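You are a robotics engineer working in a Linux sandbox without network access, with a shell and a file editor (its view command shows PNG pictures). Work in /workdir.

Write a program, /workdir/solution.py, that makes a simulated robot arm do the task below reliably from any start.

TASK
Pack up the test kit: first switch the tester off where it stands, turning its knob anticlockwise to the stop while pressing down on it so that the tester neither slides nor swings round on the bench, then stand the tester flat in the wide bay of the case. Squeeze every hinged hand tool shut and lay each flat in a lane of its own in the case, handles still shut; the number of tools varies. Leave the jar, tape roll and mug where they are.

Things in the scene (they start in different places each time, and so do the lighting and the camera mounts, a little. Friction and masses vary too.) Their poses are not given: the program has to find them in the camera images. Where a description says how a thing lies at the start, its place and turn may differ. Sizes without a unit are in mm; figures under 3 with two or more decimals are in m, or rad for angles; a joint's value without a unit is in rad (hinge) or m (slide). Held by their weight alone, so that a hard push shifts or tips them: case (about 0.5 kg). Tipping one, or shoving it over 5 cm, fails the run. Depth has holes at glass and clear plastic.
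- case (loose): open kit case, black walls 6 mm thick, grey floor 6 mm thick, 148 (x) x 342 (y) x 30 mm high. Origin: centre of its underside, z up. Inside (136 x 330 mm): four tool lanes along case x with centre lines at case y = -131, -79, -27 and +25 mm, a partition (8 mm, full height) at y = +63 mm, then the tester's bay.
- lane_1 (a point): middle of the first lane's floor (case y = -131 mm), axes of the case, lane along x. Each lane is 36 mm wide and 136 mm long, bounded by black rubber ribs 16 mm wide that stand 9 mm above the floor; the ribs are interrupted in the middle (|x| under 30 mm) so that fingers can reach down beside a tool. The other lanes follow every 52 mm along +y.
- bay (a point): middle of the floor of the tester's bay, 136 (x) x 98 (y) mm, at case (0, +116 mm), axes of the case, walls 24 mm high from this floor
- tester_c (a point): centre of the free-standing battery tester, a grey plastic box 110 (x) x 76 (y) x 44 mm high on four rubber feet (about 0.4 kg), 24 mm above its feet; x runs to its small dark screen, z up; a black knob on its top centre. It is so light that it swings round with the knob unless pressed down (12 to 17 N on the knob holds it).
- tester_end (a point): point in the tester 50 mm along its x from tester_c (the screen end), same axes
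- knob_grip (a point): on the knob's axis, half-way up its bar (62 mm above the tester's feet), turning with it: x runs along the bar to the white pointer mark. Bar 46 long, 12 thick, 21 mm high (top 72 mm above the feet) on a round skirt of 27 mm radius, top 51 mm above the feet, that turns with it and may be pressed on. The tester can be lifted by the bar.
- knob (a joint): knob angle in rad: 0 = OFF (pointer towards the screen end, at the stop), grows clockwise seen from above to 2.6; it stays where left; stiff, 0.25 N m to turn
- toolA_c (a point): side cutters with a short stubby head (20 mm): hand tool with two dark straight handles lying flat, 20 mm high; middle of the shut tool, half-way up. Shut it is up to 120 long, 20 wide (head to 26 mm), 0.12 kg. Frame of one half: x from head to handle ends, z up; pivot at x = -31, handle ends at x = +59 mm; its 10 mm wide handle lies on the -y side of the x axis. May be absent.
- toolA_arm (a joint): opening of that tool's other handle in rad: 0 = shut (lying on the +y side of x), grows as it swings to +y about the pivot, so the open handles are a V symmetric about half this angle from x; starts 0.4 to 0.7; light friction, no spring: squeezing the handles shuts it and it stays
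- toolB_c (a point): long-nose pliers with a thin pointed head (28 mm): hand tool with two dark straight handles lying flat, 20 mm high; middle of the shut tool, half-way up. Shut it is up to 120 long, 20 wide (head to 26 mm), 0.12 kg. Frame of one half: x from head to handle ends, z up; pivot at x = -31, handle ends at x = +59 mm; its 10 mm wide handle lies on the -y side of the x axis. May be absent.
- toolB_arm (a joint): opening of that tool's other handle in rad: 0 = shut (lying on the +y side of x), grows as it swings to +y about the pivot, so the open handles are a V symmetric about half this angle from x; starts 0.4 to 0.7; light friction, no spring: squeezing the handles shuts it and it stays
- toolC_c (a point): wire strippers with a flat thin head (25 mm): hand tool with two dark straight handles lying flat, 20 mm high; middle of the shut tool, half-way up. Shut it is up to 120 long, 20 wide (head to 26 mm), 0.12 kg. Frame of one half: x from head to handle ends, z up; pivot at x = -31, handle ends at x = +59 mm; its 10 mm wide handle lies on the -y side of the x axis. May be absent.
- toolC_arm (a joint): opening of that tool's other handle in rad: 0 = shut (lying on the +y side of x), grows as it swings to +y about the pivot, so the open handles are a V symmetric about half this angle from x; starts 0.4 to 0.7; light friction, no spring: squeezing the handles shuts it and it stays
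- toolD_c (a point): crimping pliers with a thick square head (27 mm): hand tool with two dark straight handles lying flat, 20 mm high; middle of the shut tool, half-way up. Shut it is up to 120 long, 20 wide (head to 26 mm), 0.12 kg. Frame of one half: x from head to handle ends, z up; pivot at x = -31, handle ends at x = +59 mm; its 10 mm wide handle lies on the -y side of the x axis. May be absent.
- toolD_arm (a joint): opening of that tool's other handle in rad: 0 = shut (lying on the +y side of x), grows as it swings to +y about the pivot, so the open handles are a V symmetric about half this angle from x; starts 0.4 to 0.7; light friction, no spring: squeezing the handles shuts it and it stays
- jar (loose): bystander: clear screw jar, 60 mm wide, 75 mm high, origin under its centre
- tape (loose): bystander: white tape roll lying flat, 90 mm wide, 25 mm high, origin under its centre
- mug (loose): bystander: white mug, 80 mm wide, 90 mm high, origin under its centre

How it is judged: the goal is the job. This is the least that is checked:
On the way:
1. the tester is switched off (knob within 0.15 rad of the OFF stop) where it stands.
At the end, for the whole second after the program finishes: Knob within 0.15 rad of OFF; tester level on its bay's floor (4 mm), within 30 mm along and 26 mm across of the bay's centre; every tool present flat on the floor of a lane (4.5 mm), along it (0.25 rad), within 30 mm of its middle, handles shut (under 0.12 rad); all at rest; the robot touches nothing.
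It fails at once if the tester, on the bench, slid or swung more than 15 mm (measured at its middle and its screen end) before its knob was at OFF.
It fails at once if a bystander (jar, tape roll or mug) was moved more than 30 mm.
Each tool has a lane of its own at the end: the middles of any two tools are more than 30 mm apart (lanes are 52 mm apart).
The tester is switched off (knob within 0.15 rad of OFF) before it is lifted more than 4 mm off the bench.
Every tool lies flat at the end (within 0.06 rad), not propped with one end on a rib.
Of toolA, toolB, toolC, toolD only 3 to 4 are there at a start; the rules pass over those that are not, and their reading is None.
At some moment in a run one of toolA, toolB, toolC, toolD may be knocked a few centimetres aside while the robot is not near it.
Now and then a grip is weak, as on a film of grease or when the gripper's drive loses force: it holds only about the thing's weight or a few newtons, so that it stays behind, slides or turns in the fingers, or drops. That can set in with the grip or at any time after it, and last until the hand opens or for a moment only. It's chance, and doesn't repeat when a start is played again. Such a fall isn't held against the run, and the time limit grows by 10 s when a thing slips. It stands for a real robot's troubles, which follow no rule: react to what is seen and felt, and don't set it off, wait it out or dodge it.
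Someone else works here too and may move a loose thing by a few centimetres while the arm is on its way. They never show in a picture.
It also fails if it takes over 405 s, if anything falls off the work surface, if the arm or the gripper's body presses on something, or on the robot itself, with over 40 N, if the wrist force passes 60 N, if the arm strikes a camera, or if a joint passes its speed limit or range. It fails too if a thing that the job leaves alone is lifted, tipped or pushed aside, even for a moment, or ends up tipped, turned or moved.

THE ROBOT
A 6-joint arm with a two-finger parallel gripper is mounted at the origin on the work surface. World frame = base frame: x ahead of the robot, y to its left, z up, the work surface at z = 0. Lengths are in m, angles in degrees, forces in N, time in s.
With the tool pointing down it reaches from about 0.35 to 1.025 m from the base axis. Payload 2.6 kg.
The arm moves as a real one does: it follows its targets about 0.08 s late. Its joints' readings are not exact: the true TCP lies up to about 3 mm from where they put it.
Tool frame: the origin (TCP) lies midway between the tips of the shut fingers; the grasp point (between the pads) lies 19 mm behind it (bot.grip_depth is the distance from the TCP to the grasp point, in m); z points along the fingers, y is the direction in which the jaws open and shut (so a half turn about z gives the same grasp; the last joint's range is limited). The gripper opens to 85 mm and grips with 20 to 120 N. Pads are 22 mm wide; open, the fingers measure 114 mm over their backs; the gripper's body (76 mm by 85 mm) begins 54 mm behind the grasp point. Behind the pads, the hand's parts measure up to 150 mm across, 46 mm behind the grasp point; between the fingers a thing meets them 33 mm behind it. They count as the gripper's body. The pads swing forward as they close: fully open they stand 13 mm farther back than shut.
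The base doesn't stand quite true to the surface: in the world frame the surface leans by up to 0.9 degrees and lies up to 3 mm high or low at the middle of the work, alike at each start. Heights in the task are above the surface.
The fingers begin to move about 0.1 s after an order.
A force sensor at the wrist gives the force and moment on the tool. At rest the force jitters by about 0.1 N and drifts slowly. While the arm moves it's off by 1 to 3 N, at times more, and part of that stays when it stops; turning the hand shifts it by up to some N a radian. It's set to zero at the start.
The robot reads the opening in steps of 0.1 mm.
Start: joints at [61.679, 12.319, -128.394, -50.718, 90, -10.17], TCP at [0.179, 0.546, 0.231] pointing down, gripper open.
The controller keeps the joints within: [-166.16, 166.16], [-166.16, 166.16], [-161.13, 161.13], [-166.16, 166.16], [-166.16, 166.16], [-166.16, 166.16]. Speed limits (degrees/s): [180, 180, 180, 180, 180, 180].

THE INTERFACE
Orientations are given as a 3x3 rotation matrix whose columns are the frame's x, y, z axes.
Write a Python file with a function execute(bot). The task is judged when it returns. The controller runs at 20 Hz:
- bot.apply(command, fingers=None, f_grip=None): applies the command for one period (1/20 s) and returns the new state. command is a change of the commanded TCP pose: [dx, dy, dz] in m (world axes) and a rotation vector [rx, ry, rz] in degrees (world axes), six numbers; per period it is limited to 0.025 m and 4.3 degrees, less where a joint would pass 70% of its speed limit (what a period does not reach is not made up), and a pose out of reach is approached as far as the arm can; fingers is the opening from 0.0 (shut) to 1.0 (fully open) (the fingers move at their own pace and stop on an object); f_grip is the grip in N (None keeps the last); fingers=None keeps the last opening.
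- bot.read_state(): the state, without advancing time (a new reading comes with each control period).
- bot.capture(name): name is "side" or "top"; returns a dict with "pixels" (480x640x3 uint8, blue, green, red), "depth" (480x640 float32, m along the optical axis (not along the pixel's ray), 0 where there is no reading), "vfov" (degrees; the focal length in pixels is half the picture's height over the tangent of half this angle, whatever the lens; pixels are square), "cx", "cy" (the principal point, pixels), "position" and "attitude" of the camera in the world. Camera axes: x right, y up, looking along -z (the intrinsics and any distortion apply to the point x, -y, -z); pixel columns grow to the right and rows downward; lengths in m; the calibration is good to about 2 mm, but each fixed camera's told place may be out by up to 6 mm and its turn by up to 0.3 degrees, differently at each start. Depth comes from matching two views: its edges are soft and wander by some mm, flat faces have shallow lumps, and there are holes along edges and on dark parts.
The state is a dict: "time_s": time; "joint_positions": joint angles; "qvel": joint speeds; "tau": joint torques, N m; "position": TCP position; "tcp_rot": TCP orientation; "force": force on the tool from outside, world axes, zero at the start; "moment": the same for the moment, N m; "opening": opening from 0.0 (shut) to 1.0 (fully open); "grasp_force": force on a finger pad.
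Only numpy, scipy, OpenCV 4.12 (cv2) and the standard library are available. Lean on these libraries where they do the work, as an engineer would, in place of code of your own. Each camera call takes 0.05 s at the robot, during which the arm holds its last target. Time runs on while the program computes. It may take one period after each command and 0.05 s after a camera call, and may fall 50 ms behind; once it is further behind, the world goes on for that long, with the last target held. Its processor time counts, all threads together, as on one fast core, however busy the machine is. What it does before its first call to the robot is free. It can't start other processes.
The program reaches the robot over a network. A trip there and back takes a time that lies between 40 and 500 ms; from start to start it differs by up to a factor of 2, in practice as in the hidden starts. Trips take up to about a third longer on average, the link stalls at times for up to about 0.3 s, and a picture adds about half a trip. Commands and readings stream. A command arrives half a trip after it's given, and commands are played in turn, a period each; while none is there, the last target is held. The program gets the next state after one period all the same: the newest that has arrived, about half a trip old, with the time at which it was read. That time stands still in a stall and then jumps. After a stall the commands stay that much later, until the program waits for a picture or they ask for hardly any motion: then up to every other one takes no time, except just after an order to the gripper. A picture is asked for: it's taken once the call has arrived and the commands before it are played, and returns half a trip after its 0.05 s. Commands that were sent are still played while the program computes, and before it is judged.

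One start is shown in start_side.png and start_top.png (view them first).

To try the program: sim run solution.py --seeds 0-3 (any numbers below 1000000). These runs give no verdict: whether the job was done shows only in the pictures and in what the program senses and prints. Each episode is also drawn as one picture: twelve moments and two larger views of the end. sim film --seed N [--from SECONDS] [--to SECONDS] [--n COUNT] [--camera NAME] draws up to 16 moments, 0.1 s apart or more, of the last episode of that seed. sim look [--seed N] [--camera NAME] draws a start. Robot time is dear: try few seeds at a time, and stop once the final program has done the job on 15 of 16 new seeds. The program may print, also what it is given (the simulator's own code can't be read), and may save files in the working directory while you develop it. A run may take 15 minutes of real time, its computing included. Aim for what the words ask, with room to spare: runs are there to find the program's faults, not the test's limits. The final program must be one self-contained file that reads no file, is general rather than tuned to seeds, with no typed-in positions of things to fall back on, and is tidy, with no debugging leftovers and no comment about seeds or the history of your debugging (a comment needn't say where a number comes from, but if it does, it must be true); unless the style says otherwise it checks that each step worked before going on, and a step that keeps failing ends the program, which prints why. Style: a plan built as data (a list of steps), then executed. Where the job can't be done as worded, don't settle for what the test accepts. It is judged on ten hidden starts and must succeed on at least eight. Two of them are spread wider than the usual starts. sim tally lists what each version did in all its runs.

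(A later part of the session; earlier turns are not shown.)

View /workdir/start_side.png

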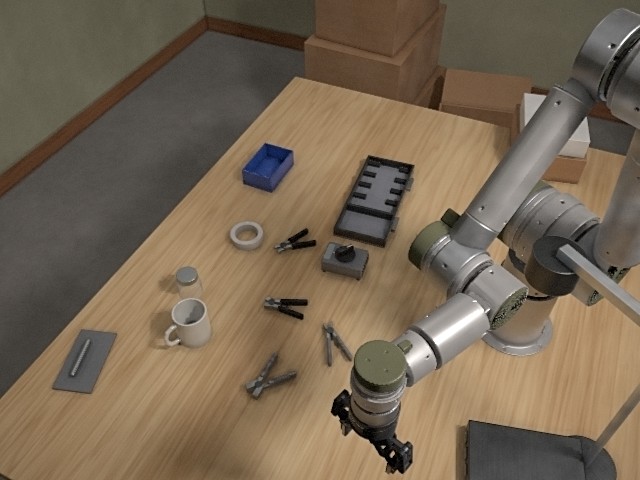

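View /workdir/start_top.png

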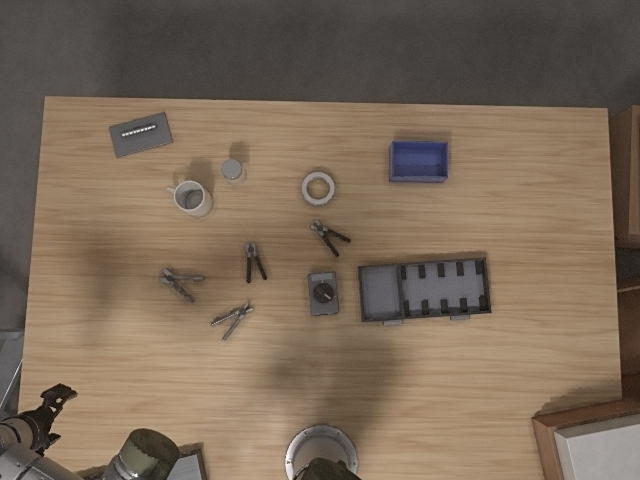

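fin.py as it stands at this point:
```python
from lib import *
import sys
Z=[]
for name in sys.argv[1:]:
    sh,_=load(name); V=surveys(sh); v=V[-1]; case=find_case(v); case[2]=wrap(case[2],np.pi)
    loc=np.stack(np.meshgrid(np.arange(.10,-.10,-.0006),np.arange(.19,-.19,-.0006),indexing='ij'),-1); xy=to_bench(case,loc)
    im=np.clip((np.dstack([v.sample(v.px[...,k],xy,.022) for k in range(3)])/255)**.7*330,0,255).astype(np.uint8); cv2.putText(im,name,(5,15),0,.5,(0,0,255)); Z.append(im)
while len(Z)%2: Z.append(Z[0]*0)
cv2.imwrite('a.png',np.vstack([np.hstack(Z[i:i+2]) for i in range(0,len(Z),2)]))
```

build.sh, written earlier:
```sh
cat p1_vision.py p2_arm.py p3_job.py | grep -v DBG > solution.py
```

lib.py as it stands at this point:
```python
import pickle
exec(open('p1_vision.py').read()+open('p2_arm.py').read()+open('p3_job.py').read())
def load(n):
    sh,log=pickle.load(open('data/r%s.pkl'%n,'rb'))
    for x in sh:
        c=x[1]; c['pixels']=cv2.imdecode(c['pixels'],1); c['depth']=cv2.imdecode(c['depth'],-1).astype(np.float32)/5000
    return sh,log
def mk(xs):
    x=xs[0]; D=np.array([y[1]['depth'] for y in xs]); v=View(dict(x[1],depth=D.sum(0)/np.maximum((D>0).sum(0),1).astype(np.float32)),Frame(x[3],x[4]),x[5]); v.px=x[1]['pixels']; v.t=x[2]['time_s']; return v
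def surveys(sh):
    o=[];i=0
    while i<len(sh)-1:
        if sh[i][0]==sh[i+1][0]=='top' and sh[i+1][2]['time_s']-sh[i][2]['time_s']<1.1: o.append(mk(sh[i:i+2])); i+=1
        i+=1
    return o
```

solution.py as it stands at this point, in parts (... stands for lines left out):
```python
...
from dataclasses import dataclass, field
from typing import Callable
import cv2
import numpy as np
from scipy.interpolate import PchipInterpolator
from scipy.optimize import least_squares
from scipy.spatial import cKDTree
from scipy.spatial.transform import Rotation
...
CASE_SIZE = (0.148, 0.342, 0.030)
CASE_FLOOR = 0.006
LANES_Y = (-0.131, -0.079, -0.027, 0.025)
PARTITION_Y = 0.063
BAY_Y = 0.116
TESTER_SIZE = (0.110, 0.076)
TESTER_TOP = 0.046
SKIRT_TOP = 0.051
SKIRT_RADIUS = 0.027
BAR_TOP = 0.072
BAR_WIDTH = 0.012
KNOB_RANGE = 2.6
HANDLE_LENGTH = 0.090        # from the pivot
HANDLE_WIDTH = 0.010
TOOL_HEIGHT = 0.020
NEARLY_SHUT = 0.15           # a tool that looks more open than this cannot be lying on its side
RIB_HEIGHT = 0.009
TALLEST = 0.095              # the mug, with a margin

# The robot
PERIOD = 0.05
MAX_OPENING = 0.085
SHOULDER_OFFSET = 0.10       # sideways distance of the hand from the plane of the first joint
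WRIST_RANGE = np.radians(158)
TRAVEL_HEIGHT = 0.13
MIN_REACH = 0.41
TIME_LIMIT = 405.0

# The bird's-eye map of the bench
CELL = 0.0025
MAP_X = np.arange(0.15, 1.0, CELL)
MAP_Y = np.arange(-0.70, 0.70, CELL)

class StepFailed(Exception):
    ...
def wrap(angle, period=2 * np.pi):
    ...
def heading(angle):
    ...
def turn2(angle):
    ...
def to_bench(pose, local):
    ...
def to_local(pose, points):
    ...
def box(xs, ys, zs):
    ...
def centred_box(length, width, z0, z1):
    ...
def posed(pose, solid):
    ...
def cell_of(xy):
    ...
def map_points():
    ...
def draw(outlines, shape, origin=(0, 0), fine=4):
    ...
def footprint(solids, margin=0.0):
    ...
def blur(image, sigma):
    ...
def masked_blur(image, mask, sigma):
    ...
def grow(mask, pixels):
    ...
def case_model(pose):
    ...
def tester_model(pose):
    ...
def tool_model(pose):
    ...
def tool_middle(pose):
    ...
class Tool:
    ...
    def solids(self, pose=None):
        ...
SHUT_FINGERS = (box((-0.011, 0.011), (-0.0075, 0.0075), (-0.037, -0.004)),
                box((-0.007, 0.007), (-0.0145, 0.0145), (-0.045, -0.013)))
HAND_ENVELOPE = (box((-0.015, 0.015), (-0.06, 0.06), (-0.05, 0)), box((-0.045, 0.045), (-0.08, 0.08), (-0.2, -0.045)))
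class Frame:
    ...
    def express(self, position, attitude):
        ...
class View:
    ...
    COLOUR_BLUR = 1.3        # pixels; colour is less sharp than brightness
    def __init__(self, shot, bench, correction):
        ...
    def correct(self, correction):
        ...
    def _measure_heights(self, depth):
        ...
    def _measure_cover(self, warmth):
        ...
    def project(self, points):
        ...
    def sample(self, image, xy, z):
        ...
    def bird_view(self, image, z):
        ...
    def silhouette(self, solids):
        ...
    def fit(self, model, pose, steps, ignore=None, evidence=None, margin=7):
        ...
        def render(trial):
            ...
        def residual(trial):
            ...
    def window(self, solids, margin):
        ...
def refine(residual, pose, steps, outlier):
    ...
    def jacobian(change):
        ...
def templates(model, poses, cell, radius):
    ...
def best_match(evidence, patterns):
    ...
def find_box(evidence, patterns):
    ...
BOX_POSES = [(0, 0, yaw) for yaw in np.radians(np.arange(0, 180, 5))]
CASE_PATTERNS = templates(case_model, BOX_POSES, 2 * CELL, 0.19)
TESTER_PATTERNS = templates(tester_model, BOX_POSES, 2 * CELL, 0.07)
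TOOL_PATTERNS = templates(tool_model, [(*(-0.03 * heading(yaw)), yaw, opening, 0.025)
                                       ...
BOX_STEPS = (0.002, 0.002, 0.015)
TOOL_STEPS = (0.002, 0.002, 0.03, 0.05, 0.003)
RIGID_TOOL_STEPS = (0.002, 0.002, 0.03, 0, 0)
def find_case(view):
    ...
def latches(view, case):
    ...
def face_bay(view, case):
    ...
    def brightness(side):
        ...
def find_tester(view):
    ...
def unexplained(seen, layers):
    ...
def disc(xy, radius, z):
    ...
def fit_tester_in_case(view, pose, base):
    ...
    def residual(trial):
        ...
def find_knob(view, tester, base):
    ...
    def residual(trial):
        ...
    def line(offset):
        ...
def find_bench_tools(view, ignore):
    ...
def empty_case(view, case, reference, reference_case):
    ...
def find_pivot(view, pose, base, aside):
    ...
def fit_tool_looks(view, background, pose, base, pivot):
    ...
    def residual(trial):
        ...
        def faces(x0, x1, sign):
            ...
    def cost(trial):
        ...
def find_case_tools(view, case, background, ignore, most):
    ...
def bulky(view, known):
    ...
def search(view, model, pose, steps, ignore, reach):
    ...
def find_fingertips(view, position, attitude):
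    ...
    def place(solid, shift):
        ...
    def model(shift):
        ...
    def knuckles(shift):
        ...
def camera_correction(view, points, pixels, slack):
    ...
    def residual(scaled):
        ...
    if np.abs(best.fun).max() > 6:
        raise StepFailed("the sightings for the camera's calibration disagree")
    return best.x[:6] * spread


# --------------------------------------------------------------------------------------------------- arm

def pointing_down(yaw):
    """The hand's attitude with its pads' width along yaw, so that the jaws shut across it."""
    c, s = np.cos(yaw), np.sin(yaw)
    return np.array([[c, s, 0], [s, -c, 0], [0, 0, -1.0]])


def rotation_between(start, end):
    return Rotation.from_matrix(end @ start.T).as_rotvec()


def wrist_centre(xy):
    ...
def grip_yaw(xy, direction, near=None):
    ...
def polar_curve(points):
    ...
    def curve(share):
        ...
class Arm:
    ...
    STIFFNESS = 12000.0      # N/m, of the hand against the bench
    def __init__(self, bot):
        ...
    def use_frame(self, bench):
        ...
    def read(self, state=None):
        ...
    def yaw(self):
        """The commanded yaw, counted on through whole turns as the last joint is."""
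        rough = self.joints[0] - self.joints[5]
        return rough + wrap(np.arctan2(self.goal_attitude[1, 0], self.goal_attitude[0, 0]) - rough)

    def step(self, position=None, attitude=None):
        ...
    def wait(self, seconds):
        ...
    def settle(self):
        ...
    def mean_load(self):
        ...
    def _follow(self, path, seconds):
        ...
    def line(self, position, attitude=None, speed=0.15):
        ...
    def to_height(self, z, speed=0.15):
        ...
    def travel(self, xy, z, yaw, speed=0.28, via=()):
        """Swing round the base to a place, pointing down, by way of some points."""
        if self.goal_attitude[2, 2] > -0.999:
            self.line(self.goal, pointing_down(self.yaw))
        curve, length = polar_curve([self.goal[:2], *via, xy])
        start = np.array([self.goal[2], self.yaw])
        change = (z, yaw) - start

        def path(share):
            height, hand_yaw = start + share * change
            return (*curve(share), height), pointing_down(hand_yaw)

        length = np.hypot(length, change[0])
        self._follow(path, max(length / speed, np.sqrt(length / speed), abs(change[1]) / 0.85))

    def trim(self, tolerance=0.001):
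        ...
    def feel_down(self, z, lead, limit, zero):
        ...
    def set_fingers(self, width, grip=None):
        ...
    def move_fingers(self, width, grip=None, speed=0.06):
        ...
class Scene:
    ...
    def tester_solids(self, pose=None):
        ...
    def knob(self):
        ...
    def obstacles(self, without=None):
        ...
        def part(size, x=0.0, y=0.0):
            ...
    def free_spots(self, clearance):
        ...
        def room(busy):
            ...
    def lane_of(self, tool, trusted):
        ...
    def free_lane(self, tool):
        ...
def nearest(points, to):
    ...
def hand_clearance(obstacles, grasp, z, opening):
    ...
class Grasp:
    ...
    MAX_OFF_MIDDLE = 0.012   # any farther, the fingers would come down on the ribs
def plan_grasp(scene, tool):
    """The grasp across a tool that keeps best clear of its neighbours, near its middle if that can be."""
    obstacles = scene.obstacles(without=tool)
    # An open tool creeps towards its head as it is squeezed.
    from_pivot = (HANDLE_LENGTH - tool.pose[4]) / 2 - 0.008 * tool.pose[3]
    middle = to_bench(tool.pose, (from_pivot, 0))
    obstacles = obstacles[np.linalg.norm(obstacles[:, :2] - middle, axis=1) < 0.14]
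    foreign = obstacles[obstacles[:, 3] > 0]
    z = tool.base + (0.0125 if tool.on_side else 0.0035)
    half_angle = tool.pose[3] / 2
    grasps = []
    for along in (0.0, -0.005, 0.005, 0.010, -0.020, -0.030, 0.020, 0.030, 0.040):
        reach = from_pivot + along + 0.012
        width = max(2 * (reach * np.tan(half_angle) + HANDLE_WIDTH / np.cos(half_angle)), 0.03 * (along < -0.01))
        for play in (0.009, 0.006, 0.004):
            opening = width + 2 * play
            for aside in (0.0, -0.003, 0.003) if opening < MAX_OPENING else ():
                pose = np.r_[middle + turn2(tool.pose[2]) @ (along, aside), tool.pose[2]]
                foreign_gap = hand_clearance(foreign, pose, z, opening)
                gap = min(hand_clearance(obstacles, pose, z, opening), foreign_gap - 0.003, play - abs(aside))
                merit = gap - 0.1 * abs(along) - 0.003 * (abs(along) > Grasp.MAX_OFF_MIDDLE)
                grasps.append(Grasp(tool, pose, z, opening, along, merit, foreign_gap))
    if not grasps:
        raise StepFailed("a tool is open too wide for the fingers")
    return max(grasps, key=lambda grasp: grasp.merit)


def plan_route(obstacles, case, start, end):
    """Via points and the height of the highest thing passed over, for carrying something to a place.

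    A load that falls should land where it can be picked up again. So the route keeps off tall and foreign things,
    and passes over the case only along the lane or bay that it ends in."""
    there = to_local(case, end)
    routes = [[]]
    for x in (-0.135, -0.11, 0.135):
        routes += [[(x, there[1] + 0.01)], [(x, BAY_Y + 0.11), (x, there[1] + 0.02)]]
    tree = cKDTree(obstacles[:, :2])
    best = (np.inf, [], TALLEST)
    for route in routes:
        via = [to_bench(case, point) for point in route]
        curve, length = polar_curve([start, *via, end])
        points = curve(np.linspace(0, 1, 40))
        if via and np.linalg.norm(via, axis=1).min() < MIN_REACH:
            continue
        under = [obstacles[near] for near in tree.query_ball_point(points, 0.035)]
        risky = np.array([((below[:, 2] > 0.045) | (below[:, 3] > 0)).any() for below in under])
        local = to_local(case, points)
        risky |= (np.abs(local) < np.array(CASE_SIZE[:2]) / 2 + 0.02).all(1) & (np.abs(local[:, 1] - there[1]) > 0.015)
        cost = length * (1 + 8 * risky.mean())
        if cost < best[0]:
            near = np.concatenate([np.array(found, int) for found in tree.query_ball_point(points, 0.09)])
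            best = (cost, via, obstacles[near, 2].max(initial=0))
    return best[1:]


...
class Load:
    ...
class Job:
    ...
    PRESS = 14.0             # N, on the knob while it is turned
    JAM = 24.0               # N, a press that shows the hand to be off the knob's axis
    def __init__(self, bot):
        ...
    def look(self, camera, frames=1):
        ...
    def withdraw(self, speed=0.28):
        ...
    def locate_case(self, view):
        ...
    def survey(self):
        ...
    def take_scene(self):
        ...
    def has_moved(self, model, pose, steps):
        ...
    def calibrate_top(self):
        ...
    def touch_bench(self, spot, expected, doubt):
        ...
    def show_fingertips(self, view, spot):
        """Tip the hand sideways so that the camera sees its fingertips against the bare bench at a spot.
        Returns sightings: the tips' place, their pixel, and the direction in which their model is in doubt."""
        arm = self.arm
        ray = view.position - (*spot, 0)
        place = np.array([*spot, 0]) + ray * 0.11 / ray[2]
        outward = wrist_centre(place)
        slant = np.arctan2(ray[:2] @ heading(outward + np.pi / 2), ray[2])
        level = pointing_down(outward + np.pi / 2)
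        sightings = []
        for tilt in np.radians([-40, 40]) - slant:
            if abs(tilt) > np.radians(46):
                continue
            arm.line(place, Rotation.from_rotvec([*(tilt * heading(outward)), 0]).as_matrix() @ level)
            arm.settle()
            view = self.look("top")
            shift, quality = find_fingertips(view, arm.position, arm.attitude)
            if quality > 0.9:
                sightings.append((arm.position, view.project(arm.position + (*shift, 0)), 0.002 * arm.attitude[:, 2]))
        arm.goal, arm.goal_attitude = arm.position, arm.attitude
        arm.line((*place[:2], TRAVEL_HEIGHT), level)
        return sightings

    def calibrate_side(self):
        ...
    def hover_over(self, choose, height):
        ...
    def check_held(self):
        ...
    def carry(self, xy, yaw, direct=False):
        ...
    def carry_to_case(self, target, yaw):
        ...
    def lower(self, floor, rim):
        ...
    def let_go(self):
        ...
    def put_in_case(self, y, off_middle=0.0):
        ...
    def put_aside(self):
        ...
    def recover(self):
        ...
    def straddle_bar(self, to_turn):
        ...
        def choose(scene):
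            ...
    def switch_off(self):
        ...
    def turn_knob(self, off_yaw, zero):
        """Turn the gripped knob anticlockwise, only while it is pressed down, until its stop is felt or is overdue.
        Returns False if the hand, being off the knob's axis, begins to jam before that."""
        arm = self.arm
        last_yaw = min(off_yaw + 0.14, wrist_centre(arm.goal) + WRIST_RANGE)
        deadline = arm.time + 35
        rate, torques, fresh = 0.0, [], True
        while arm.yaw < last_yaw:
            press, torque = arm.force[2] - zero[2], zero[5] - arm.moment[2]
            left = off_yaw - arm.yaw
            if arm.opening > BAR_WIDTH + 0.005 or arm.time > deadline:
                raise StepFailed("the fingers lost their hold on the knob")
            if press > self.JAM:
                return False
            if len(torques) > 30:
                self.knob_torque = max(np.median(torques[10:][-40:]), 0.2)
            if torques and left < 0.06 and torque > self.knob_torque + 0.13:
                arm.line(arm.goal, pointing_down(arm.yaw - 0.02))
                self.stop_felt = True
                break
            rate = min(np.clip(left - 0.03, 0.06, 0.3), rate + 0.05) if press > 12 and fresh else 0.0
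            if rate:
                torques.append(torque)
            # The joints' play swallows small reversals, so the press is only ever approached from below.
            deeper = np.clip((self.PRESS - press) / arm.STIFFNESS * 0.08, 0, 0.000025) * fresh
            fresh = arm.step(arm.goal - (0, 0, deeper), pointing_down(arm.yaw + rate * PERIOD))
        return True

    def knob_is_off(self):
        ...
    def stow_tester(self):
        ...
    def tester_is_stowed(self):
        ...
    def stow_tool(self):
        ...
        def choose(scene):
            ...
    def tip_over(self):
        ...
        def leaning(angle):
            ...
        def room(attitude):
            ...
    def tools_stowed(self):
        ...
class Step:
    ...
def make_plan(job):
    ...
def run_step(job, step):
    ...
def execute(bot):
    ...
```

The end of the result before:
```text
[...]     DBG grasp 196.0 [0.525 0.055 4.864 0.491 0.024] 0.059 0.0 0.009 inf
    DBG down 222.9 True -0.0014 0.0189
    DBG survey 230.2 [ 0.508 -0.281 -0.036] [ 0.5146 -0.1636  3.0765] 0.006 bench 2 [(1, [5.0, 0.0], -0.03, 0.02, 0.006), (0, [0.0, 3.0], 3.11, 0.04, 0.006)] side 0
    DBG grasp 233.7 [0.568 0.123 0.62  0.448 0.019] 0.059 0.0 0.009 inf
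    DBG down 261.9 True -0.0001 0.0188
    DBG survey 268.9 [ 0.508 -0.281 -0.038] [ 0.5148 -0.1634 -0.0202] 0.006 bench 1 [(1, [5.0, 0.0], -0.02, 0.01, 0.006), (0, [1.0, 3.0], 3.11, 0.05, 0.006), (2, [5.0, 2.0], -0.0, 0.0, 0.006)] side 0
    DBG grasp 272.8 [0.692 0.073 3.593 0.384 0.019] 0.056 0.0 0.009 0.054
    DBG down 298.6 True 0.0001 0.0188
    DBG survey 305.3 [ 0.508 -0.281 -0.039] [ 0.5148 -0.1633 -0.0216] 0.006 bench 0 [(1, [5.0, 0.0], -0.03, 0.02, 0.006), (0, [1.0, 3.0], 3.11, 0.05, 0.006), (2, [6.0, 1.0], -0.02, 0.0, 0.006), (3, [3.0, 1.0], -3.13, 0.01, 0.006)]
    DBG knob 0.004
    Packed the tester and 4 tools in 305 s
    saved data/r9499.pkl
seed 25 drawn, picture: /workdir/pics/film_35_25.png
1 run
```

```bash
cd /workdir; python3 fin.py 7509 2163 9499 4978; cat > t13.py <<'E'
from lib import *
import lib
np.set_printoptions(suppress=True)
sh,log=load(2163)
for g,f,s in log[::12]:
    if 39<s['time_s']<58 or 93<s['time_s']<104: print(round(s['time_s'],1),(g*1000).round(1),round(np.hypot(*s['position'][:2]),4),round(s['position'][2],3),s['joint_positions'].round(1),np.degrees(np.arccos(-s['tcp_rot'][2,2])).round(2))
lib.print=lambda *a:None
rng=np.random.default_rng(0);R=[]
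for n in (7509,2163,9499,4978,2128):
    sh,log=load(n); V=surveys(sh); v=V[1]; te,_=v.fit(tester_model,find_tester(v)[0],BOX_STEPS)
    x=[x for x in sh if x[0]=='side'][1]; sv=mk([x]); 
    class A: load=None; look=lambda s,c:sv
    a=A(); a.arm=A(); a.arm.goal,a.arm.goal_attitude=Frame(x[3],x[4]).express(x[2]['position'],x[2]['tcp_rot']); a.arm.time=0
    R.append([Job.has_moved(a,tester_model,te+(*(d*heading(rng.uniform(0,6.3))),0),BOX_STEPS) for d in(0,.015,.015,.015,.025,.04,.06)])
print(np.array(R).astype(int))
E
python3 t13.py
```

View /workdir/a.png

```text
39.9 [186.9 538.3 220.5] 0.5732 0.229 [  61.5   12.3 -128.7  -51.    90.4  -68.9] 0.43
40.5 [245.8 481.9 212.3] 0.5563 0.224 [  56.4   11.2 -131.5  -52.5   90.7  -59.1] 0.78
41.1 [316.  380.4 199. ] 0.5176 0.212 [  44.7    8.9 -137.8  -56.4   90.7  -35.7] 0.82
41.7 [356.7 265.7 184.8] 0.4685 0.196 [  29.8    6.3 -145.7  -61.5   90.7   -6.2] 0.87
42.3 [364.7 181.  174. ] 0.4242 0.183 [  16.1    4.4 -152.8  -66.6   90.7   20.1] 0.91
42.9 [363.  150.9 170. ] 0.3984 0.175 [   8.1    3.6 -157.   -70.1   90.7   35.3] 0.91
43.9 [363.  150.9  79.7] 0.3976 0.138 [   7.1   17.3 -160.1  -87.6   90.5   37.3] 0.52
44.5 [363.  150.9  75. ] 0.3964 0.078 [   7.1   38.9 -161.  -109.2   90.5   37.4] 0.91
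45.1 [363.  150.9  75. ] 0.3962 0.079 [   7.3   38.8 -161.1 -109.2   90.5   37.4] 0.85
45.7 [363.  150.9  75. ] 0.3961 0.079 [   7.3   38.8 -161.1 -109.2   90.5   37.5] 0.86
46.3 [363.  150.9  75. ] 0.3963 0.079 [   7.3   38.8 -161.1 -109.2   90.4   37.5] 0.79
46.9 [363.  150.9  72. ] 0.3961 0.077 [   7.3   39.2 -161.1 -109.6   90.4   37.5] 0.83
47.5 [363.  150.9  67.5] 0.3956 0.073 [   7.3   40.9 -161.1 -111.2   90.4   37.5] 0.89
48.1 [363.  150.9  63. ] 0.3951 0.068 [   7.3   42.5 -161.1 -112.8   90.4   37.5] 0.93
48.7 [363.  150.9  58.5] 0.3957 0.064 [   7.3   44.2 -160.9 -114.3   90.4   37.5] 0.87
49.3 [363.  150.9  55. ] 0.3958 0.059 [   7.3   45.8 -160.8 -115.8   90.4   37.5] 0.86
49.9 [363.  150.9  55. ] 0.3958 0.058 [   7.3   46.2 -160.8 -116.2   90.4   37.5] 0.87
50.5 [363.  150.9  55. ] 0.3958 0.058 [   7.3   46.2 -160.8 -116.2   90.4   37.5] 0.87
51.1 [363.  150.9  55. ] 0.396 0.058 [   7.3   46.2 -160.8 -116.3   90.4   37.5] 0.81
51.7 [363.  150.9  55. ] 0.3946 0.059 [   7.3   46.6 -161.1 -117.    90.5   37.4] 0.8
52.3 [363.  150.9  55. ] 0.3943 0.058 [   7.2   46.6 -161.1 -117.    90.5   37.4] 0.83
52.9 [363.  150.9  53.9] 0.3937 0.057 [   7.2   46.7 -161.1 -117.    90.5   37.4] 0.96
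53.5 [363.  150.9  52.5] 0.3935 0.056 [   7.2   47.2 -161.1 -117.5   90.5   37.4] 0.93
54.1 [363.  150.9  51.6] 0.3935 0.055 [   7.2   47.7 -161.1 -118.    90.5   37.4] 0.89
54.7 [363.  150.9  51.6] 0.3935 0.055 [   7.2   47.8 -161.1 -118.1   90.4   37.4] 0.85
55.3 [363.  150.9  51.5] 0.3935 0.055 [   7.2   47.8 -161.1 -118.1   90.5   37.4] 0.85
55.9 [363.  150.9  51.2] 0.3936 0.055 [   7.2   47.8 -161.1 -118.2   90.4   37.4] 0.82
56.5 [363.  150.9  51. ] 0.3936 0.055 [   7.2   47.9 -161.1 -118.3   90.4   37.4] 0.79
57.1 [363.  150.9  51. ] 0.3935 0.055 [   7.2   47.9 -161.1 -118.4   90.4   29.3] 0.79
57.7 [363.  150.9  51. ] 0.3933 0.055 [   7.2   47.9 -161.1 -118.4   90.4   19. ] 0.76
93.3 [320.9 370.7 197.8] 0.5126 0.207 [  41.9    9.1 -138.6  -57.1   90.7  -14. ] 0.92
94.0 [353.5 280.3 186.7] 0.4742 0.195 [  30.2    7.1 -144.8  -61.2   90.7   19.4] 0.99
94.5 [364.3 205.2 177.3] 0.4382 0.184 [  19.2    5.5 -150.5  -65.3   90.7   50.3] 1.03
95.2 [363.8 160.1 171.4] 0.4116 0.176 [  10.9    4.7 -154.8  -68.7   90.7   73.1] 1.04
96.1 [362.9 149.7 159.6] 0.398 0.173 [   7.     4.3 -157.1  -70.7   90.7   83.8] 0.97
96.7 [362.9 149.7  75. ] 0.4003 0.105 [   6.9   29.4 -160.6  -99.7   90.6   83.9] 0.66
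97.3 [362.9 149.7  75. ] 0.3974 0.078 [   7.    39.1 -160.9 -109.4   90.6   83.9] 0.88
97.9 [362.9 149.7  75. ] 0.3966 0.079 [   7.3   38.9 -161.1 -109.4   90.5   84. ] 0.73
98.5 [362.9 149.7  75. ] 0.3952 0.078 [   7.3   38.8 -161.1 -109.    90.5   84. ] 1.01
99.1 [362.9 149.7  73.5] 0.3951 0.078 [   7.2   38.8 -161.1 -109.    90.5   84. ] 1.03
99.7 [362.9 149.7  69.6] 0.3949 0.074 [   7.1   40.  -161.1 -110.2   90.5   84. ] 1.05
100.3 [362.9 149.7  65.1] 0.3943 0.07 [   7.1   41.7 -161.1 -111.9   90.5   84. ] 1.1
100.9 [362.9 149.7  60.6] 0.3936 0.065 [   7.1   43.4 -161.1 -113.4   90.5   84. ] 1.16
101.5 [362.9 149.7  56.1] 0.3947 0.061 [   7.1   45.  -160.9 -115.    90.5   84. ] 1.06
102.1 [362.9 149.7  55. ] 0.3947 0.057 [   7.1   46.2 -160.8 -116.    90.5   84. ] 1.07
102.7 [362.9 149.7  55. ] 0.3948 0.058 [   7.1   46.1 -160.8 -116.    90.5   84. ] 1.03
103.3 [362.9 149.7  65. ] 0.3948 0.058 [   7.1   46.1 -160.8 -116.    90.5   84. ] 1.03
103.9 [366.5 149.4 108. ] 0.3954 0.101 [   7.1   29.7 -160.9  -99.8   90.5   84. ] 1.0
[[0 1 1 1 1 1 1]
 [0 1 1 1 1 1 1]
 [0 1 1 1 1 1 1]
 [0 1 1 1 1 1 1]
 [0 1 1 1 1 1 1]]
```

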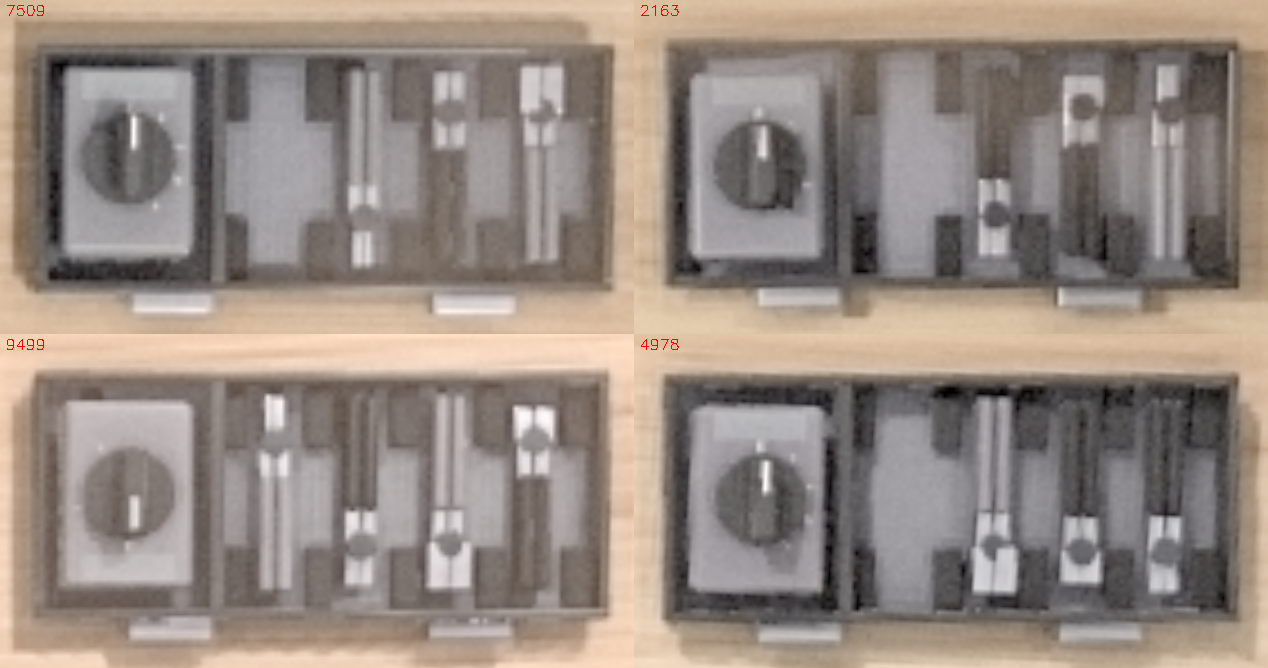

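```bash
cd /workdir; python3 - <<'E'
def rep(a,b):
    global s
    assert a in s,a
    s=s.replace(a,b)
s=open('p1_vision.py').read()
rep("MIN_REACH = 0.41\n","UPRIGHT_REACH = 0.398        # nearer the base, the elbow cannot fold enough for the hand to point straight down\nHAND_LENGTH = 0.24           # from the wrist to the fingertips\n")
open('p1_vision.py','w').write(s)
s=open('p2_arm.py').read()
rep('''def pointing_down(yaw):
    """The hand's attitude with its pads' width along yaw, so that the jaws shut across it."""
    c, s = np.cos(yaw), np.sin(yaw)
    return np.array([[c, s, 0], [s, -c, 0], [0, 0, -1.0]])
''','''def inward_lean(xy):
    """The slight turn that keeps the wrist within its reach when the fingertips are close to the base."""
    angle = max(UPRIGHT_REACH - np.hypot(*xy[:2]), 0) / HAND_LENGTH
    return Rotation.from_rotvec([*(angle * heading(wrist_centre(xy) + np.pi / 2)), 0]).as_matrix()


def pointing_down(xy, yaw):
    """The hand's attitude over a place, with its pads' width along yaw so that the jaws shut across it."""
    c, s = np.cos(yaw), np.sin(yaw)
    return inward_lean(xy) @ np.array([[c, s, 0], [s, -c, 0], [0, 0, -1.0]])
''')
rep('''        return rough + wrap(np.arctan2(self.goal_attitude[1, 0], self.goal_attitude[0, 0]) - rough)''','''        x_axis = inward_lean(self.goal).T @ self.goal_attitude[:, 0]
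        return rough + wrap(np.arctan2(x_axis[1], x_axis[0]) - rough)''')
rep('''        if self.goal_attitude[2, 2] > -0.999:
            self.line(self.goal, pointing_down(self.yaw))
''','''        down = pointing_down(self.goal, self.yaw)
        if np.linalg.norm(rotation_between(self.goal_attitude, down)) > 0.04:
            self.line(self.goal, down)
''')
rep("            return (*curve(share), height), pointing_down(hand_yaw)","            place = curve(share)\n            return (*place, height), pointing_down(place, hand_yaw)")
open('p2_arm.py','w').write(s)
s=open('p3_job.py').read()
rep("pointing_down(outward","pointing_down(place, outward")
s=s.replace("pointing_down(arm.yaw","pointing_down(arm.goal, arm.yaw")
rep("< MIN_REACH:","< UPRIGHT_REACH + 0.012:")
open('p3_job.py','w').write(s)
E
sh build.sh; awk 'length>120{print FILENAME":"NR": "length}' solution.py
cat p1_vision.py p2_arm.py p3_job.py rec.py > dev.py; cat dev.py short.py > fA.py; echo "NSTEPS=4; UPRIGHT_REACH=.42" >> fA.py;  cat dev.py short.py > fB.py; echo "NSTEPS=8; UPRIGHT_REACH=.475" >> fB.py; rm f?.log
sim run fA.py --seeds 24 > fA.log & sim run fB.py --seeds 9 > fB.log; wait;  cat f?.log | grep -v "DBG cam\|pivot" | cut -c1-230
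```

```text
seed 24: ran (102.82 s, 3.44 s of it while the program computed)
  peaks (forces smoothed over 0.04 s; joint_speed as a share of its limit): {'wrist_N': 44.87, 'joint_speed': 0.53}; upsets: ['toolB knocked at 29.8 s', 'tester was moved 35 mm at 35.0 s']
  printed:
    DBG survey 0.6 [ 0.457 -0.198  0.005] [0.3895 0.1729 1.8074] 0.0 bench 3 [] side 0
    DBG survey 38.1 [ 0.461 -0.207  0.002] [0.3628 0.1507 1.8019] 0.0 bench 3 [] side 0
    DBG knob 2.34
    DBG skirt 53.7 [0.3634 0.1515 0.0523] [-1.   0.5 10.5] 2.34
    DBG stop 67.9 -0.117 0.342 F [ 9.8 14.5 17.1 19.4 20.6] 8.6 0.07
    DBG survey 72.1 [ 0.461 -0.207  0.002] [0.3609 0.1486 1.8579] 0.0 bench 3 [] side 0
    DBG knob -0.033
    DBG down 94.7 True 0.0022 0.0105
    DBG survey 100.4 [ 0.461 -0.207  0.003] [ 0.4613 -0.0887 -0.0309] 0.006 bench 3 [] side 0
    Packed the tester and 3 tools in 100 s
    saved data/r2163.pkl
seed 24 drawn, picture: /workdir/pics/film_37_24.png
1 run
seed 9: ran (232.94 s, 8.16 s of it while the program computed)
  peaks (forces smoothed over 0.04 s; joint_speed as a share of its limit): {'wrist_N': 22.21, 'joint_speed': 0.44}; upsets: ['tester was moved 22 mm at 4.5 s', 'toolD knocked at 39.2 s']
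  printed:
    DBG survey 0.6 [ 0.493 -0.277  0.066] [0.3877 0.2943 1.0605] 0.0 bench 4 [] side 0
    DBG survey 40.0 [ 0.486 -0.281  0.066] [0.3623 0.279  1.0485] 0.0 bench 4 [] side 0
    DBG knob 1.578
    DBG skirt 55.4 [0.3626 0.2796 0.0521] [-4.2 -2.4 11.9] 1.58
    DBG stop 67.5 -0.079 0.52 F [10.2 12.3 14.5 20.  21.1] 5.7 0.35
    DBG survey 71.3 [ 0.486 -0.281  0.066] [0.3631 0.2773 1.0985] 0.0 bench 4 [] side 0
    DBG knob 0.055
    DBG down 90.9 True 0.0014 0.0105
    DBG survey 96.9 [ 0.486 -0.281  0.066] [ 0.4809 -0.1612  0.0522] 0.006 bench 4 [] side 0
    DBG grasp 100.8 [0.527 0.133 2.671 0.398 0.023] 0.055 0.0 0.009 inf
    DBG down 121.8 True 0.0004 0.0188
    DBG survey 128.9 [ 0.486 -0.281  0.066] [ 0.4813 -0.162   0.056 ] 0.006 bench 3 [(0, [-2.0, 1.0], 3.13, 0.03, 0.006)] side 0
    DBG grasp 131.6 [0.502 0.385 1.05  0.503 0.02 ] 0.061 0.0 0.009 inf
    DBG down 157.3 True -0.0005 0.0188
    DBG survey 164.1 [ 0.486 -0.281  0.066] [ 0.481  -0.1611  0.0579] 0.006 bench 2 [(1, [9.0, 2.0], -0.0, 0.02, 0.006), (0, [-2.0, 1.0], 3.13, 0.02, 0.006)] side 0
    DBG grasp 169.2 [ 0.605 -0.019  1.76   0.64   0.021] 0.067 0.0 0.009 0.061
    DBG down 190.0 True 0.0016 0.0188
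    DBG survey 196.6 [ 0.486 -0.281  0.066] [ 0.481  -0.1613  0.0509] 0.006 bench 1 [(0, [-2.0, 1.0], 3.13, 0.02, 0.006), (1, [10.0, 2.0], -0.01, 0.02, 0.006), (2, [-1.0, -0.0], -3.11, 0.0, 0.006)] side 0
    DBG grasp 199.9 [0.667 0.195 3.802 0.6   0.016] 0.066 0.0 0.009 0.063
    DBG down 224.0 True -0.0006 0.0188
    DBG survey 230.3 [ 0.486 -0.281  0.066] [ 0.4809 -0.1611  0.0562] 0.006 bench 0 [(2, [-0.0, -0.0], -3.11, 0.0, 0.006), (0, [-2.0, 1.0], 3.12, 0.02, 0.006), (3, [5.0, 1.0], -3.12, 0.03, 0.006), (1, [10.0, 2.0], -0.01, 0.02, 0.0
    Packed the tester and 4 tools in 230 s
    saved data/r7240.pkl
seed 9 drawn, picture: /workdir/pics/film_38_9.png
1 run
```

```bash
cd /workdir; python3 fin.py 7240; python3 - <<'E'
from lib import *
sh,_=load(7240); V=surveys(sh); v=V[4]; Z=[]
case=find_case(v); B=find_bench_tools(v,bulky(v,grow(v.silhouette(case_model(case)),3)|v.hidden))
for t in B:
    p=t.pose; print(p.round(3))
    loc=np.stack(np.meshgrid(np.arange(-.05,.11,.0004),np.arange(-.05,.05,.0004)),-1)
    im=np.dstack([v.sample(v.px[...,k],to_bench(p,loc),.018) for k in range(3)]).astype(np.uint8)
    for s in tool_model((0,0,0,p[3],p[4])): cv2.polylines(im,[cv2.convexHull(((s[:,:2]+.05)/.0004).astype(np.int32))],True,(0,255,0))
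    Z.append(np.vstack([im,cv2.cvtColor((v.sample(v.cover,to_bench(p,loc),.01)*255).astype(np.uint8),cv2.COLOR_GRAY2BGR)]))
cv2.imwrite('b.png',np.hstack(Z))
E
```

View /workdir/a.png

View /workdir/b.png

```text
[0.502 0.385 1.05  0.503 0.02 ]
[ 0.605 -0.019  1.763  0.638  0.021]
[0.667 0.195 3.8   0.593 0.016]
```

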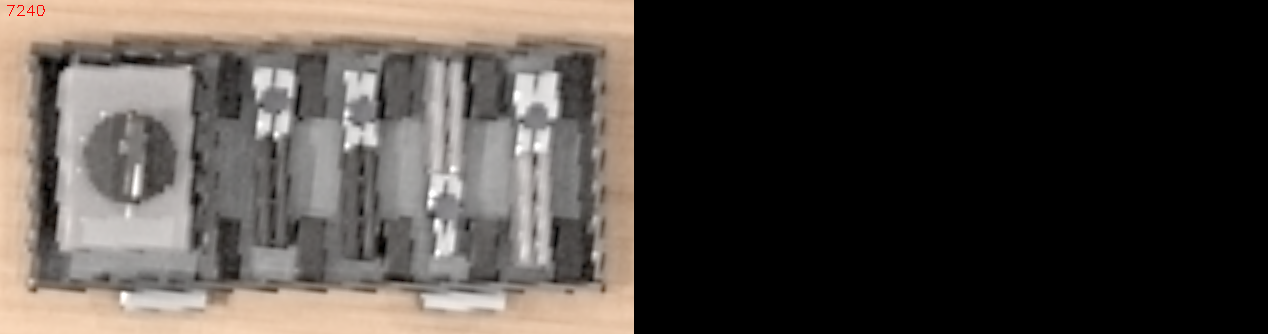

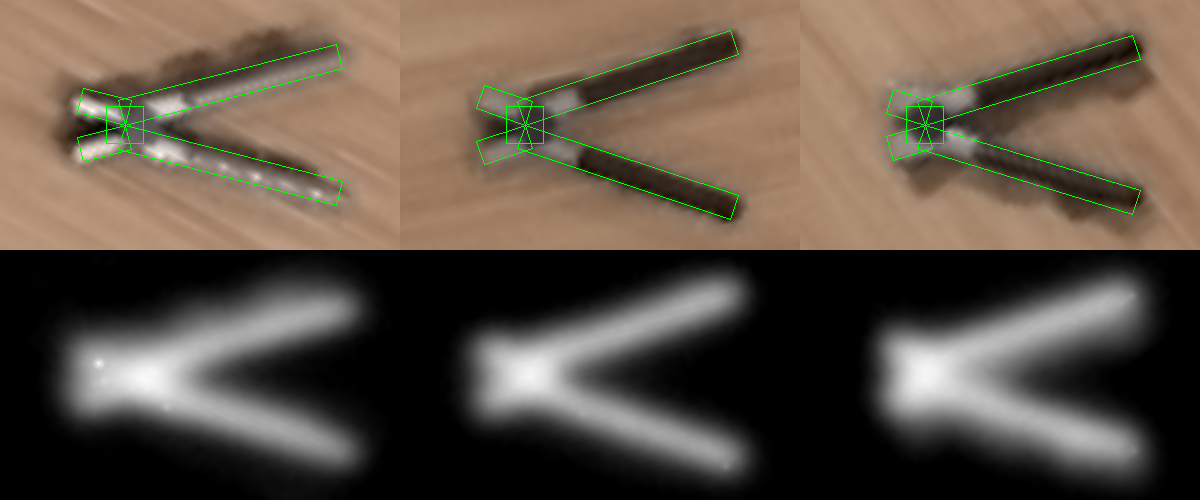

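```bash
cd /workdir; cat > t14.py <<'E'
from lib import *
import lib,glob
lib.print=lambda *a:None
def discfit(view,pose,base=0):
    top=base+.018; su=[disc(pose,.02,top)]; window,cover=view.window(su,1); used=cover(su)>.5; seen=np.sqrt(view.grey[window][used])
    def res(t):
        H=[((*t[:2],pose[2]+s*pose[3]/2),s) for s in(-1,1)]
        d=cover([disc(t,.0075,top+.002)]); st=cover([posed(h,box(xs,sg*s*np.array([.0005,.0095]),(top,))) for h,s in H for xs,sg in(((0,.022),1),((-.022,0),-1))])*(1-d)
        o=(1-d)*(1-st); 
        return unexplained(seen,[x[used] for x in(np.ones_like(d),d,st,o*blur(1-o,2))])
    c=lambda t:np.sqrt(1+(res(t)/.5)**2).sum()
    st=min([to_bench(pose,(a,b)) for a in(-.003,0,.003) for b in(-.003,0,.003)],key=c)
    return refine(res,st,(.0015,.0015),.5)[0]
D=[]
for f in sorted(glob.glob('data/r*.pkl')):
    n=f[6:-4]; sh,log=load(n)
    if not log: continue
    V=surveys(sh); ref=V[1]; rc=face_bay(ref,find_case(ref)); B=Frame(sh[-1][3],sh[-1][4])
    ev=[(s['time_s'],'rel' if f1==0 and f2>0 else 'grip',g,B.express(s['position'],s['tcp_rot'])) for (g,f1,s),(_,f2,_) in zip(log,log[1:]) if f1 is not None and g[2]<.012 and (f1==0)!=(f2==0)]
    for a,b in zip(ev,ev[1:]):
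        if a[1]!='grip' or b[1]!='rel' or b[0]-a[0]>22: continue
        try: v0=[v for v in V if v.t<a[0]][-1]; v1=[v for v in V if v.t>b[0]][0]
        except IndexError: continue
        case=find_case(v0); T=find_bench_tools(v0,bulky(v0,grow(v0.silhouette(case_model(case)),3)|v0.hidden))
        T=[t for t in T if np.linalg.norm(tool_middle(t.pose)-a[2][:2])<.009 and t.pose[3]>.3]
        if not T: continue
        p=T[0].pose; case=find_case(v1); case[2]=rc[2]+wrap(case[2]-rc[2],np.pi); te,_=find_tester(v1)
        C=[t for t in find_case_tools(v1,case,empty_case(v1,case,ref,rc),grow(v1.silhouette([s+(0,0,.006) for s in tester_model(te)]),5),4) if np.linalg.norm(tool_middle(t.pose)-b[2][:2])<.015]
        if not C: continue
        q=C[0].pose; qd=discfit(v1,q,.006); u=heading(p[2]); w=heading(case[2])*np.sign(np.cos(q[2]-case[2]))
        lk=fit_tool_looks(v0,v0.wood_grey,p,0,p[:2])
        D.append([int(n[:4]),p[3],p[4]*1e3,q[4]*1e3,(a[2][:2]-p[:2])@u*1e3,(a[2][:2]-discfit(v0,p))@u*1e3,(a[2][:2]-lk[:2])@u*1e3,(b[2][:2]-qd)@w*1e3,np.sign(w[0]),u[0],u[1]])
D=np.array(D); np.save('data/D.npy',D); np.set_printoptions(suppress=True,linewidth=150); print(len(D))
for k,name in((4,'silh'),(5,'disc'),(6,'looks')):
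    y=D[:,7]-D[:,k]
    for cols in([np.ones(len(D))],[np.ones(len(D)),D[:,1]],[np.ones(len(D)),D[:,1],D[:,8]],[np.ones(len(D)),D[:,1],D[:,8],D[:,9],D[:,10]]):
        A=np.array(cols).T; w=np.linalg.lstsq(A,y,rcond=None)[0]; print(name,w.round(2),(y-A@w).std().round(2),abs(y-A@w).max().round(1))
print('final pivot dist',D[:,7].mean(),D[:,7].std(),D[:,7].min(),D[:,7].max())
E
OPENBLAS_NUM_THREADS=1 python3 t14.py
```

```text
44
silh [1.13] 2.32 5.7
silh [-2.74  7.33] 2.23 5.6
silh [-7.06 15.11 -1.67] 1.64 4.5
silh [-7.13 15.44 -1.74  0.33 -0.44] 1.61 4.7
disc [3.68] 2.38 7.0
disc [0.79 5.49] 2.34 6.9
disc [-2.61 11.61 -1.31] 2.01 5.2
disc [-2.66 12.12 -1.77  1.26 -0.82] 1.88 4.9
looks [2.76] 2.37 7.9
looks [0.79 3.73] 2.35 7.8
looks [-3.42 11.31 -1.62] 1.83 5.7
looks [-3.52 11.81 -1.8   0.64 -0.69] 1.75 5.4
final pivot dist 31.766680314838865 2.822015490653416 25.675926593848562 37.82260880076976
```

```bash
cd /workdir; python3 - <<'E'
s=open('p3_job.py').read()
a='''    # An open tool creeps towards its head as it is squeezed.
    from_pivot = (HANDLE_LENGTH - tool.pose[4]) / 2 - 0.008 * tool.pose[3]
'''
assert a in s
s=s.replace(a,'''    # An open tool is best located by its pivot; the wider it is, the more it creeps towards its head when squeezed.
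    from_pivot = 0.039 - 0.015 * tool.pose[3] if tool.pose[3] > 0.3 else (HANDLE_LENGTH - tool.pose[4]) / 2
''')
open('p3_job.py','w').write(s)
E
sh build.sh; awk 'length>120{print FILENAME":"NR": "length}' solution.py; grep -n -i "dbg\|seed\|open(" solution.py; sim run solution.py --seeds 100-107
```

```text
seed 100: ran (227.37 s, 7.76 s of it while the program computed)
  peaks (forces smoothed over 0.04 s; joint_speed as a share of its limit): {'wrist_N': 21.97, 'joint_speed': 0.51}; upsets: ['toolD knocked at 11.0 s']
  printed:
    Packed the tester and 4 tools in 225 s
seed 101: ran (203.08 s, 7.89 s of it while the program computed)
  peaks (forces smoothed over 0.04 s; joint_speed as a share of its limit): {'wrist_N': 23.99, 'joint_speed': 0.6}; upsets: ['toolA knocked at 29.5 s']
  printed:
    Packed the tester and 3 tools in 201 s
seed 102: ran (231.22 s, 7.86 s of it while the program computed)
  peaks (forces smoothed over 0.04 s; joint_speed as a share of its limit): {'wrist_N': 22.73, 'joint_speed': 0.48}; upsets: ['tester was moved 26 mm at 2.7 s', 'toolC knocked at 10.5 s']
  printed:
    Packed the tester and 4 tools in 229 s
seed 103: ran (234.23 s, 7.11 s of it while the program computed)
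  peaks (forces smoothed over 0.04 s; joint_speed as a share of its limit): {'wrist_N': 26.73, 'joint_speed': 0.46}; upsets: ['tester was moved 18 mm at 2.5 s', 'toolC knocked at 23.8 s']
  printed:
    Packed the tester and 4 tools in 232 s
seed 104: ran (204.51 s, 7.85 s of it while the program computed)
  peaks (forces smoothed over 0.04 s; joint_speed as a share of its limit): {'wrist_N': 20.1, 'joint_speed': 0.58}; upsets: ['toolA knocked at 28.2 s']
  printed:
    Packed the tester and 3 tools in 202 s
seed 105: ran (260.7 s, 8.43 s of it while the program computed)
  peaks (forces smoothed over 0.04 s; joint_speed as a share of its limit): {'wrist_N': 27.64, 'joint_speed': 0.55}; upsets: ['tester was moved 29 mm at 15.7 s', 'toolB knocked at 28.2 s']
  printed:
    Packed the tester and 4 tools in 258 s
seed 106: ran (228.73 s, 7.66 s of it while the program computed)
  peaks (forces smoothed over 0.04 s; joint_speed as a share of its limit): {'wrist_N': 17.85, 'joint_speed': 0.6}; upsets: ['toolA knocked at 43.7 s']
  printed:
    Packed the tester and 3 tools in 226 s
seed 107: ran (213.67 s, 7.61 s of it while the program computed)
  peaks (forces smoothed over 0.04 s; joint_speed as a share of its limit): {'wrist_N': 25.44, 'joint_speed': 0.45}; upsets: ['toolC knocked at 49.7 s']
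  printed:
    Packed the tester and 3 tools in 211 s
seed 100 drawn, picture: /workdir/pics/film_46_100.png
seed 101 drawn, picture: /workdir/pics/film_46_101.png
seed 102 drawn, picture: /workdir/pics/film_46_102.png
seed 103 drawn, picture: /workdir/pics/film_46_103.png
seed 104 drawn, picture: /workdir/pics/film_46_104.png
seed 105 drawn, picture: /workdir/pics/film_46_105.png
seed 106 drawn, picture: /workdir/pics/film_46_106.png
seed 107 drawn, picture: /workdir/pics/film_46_107.png
8 run
```

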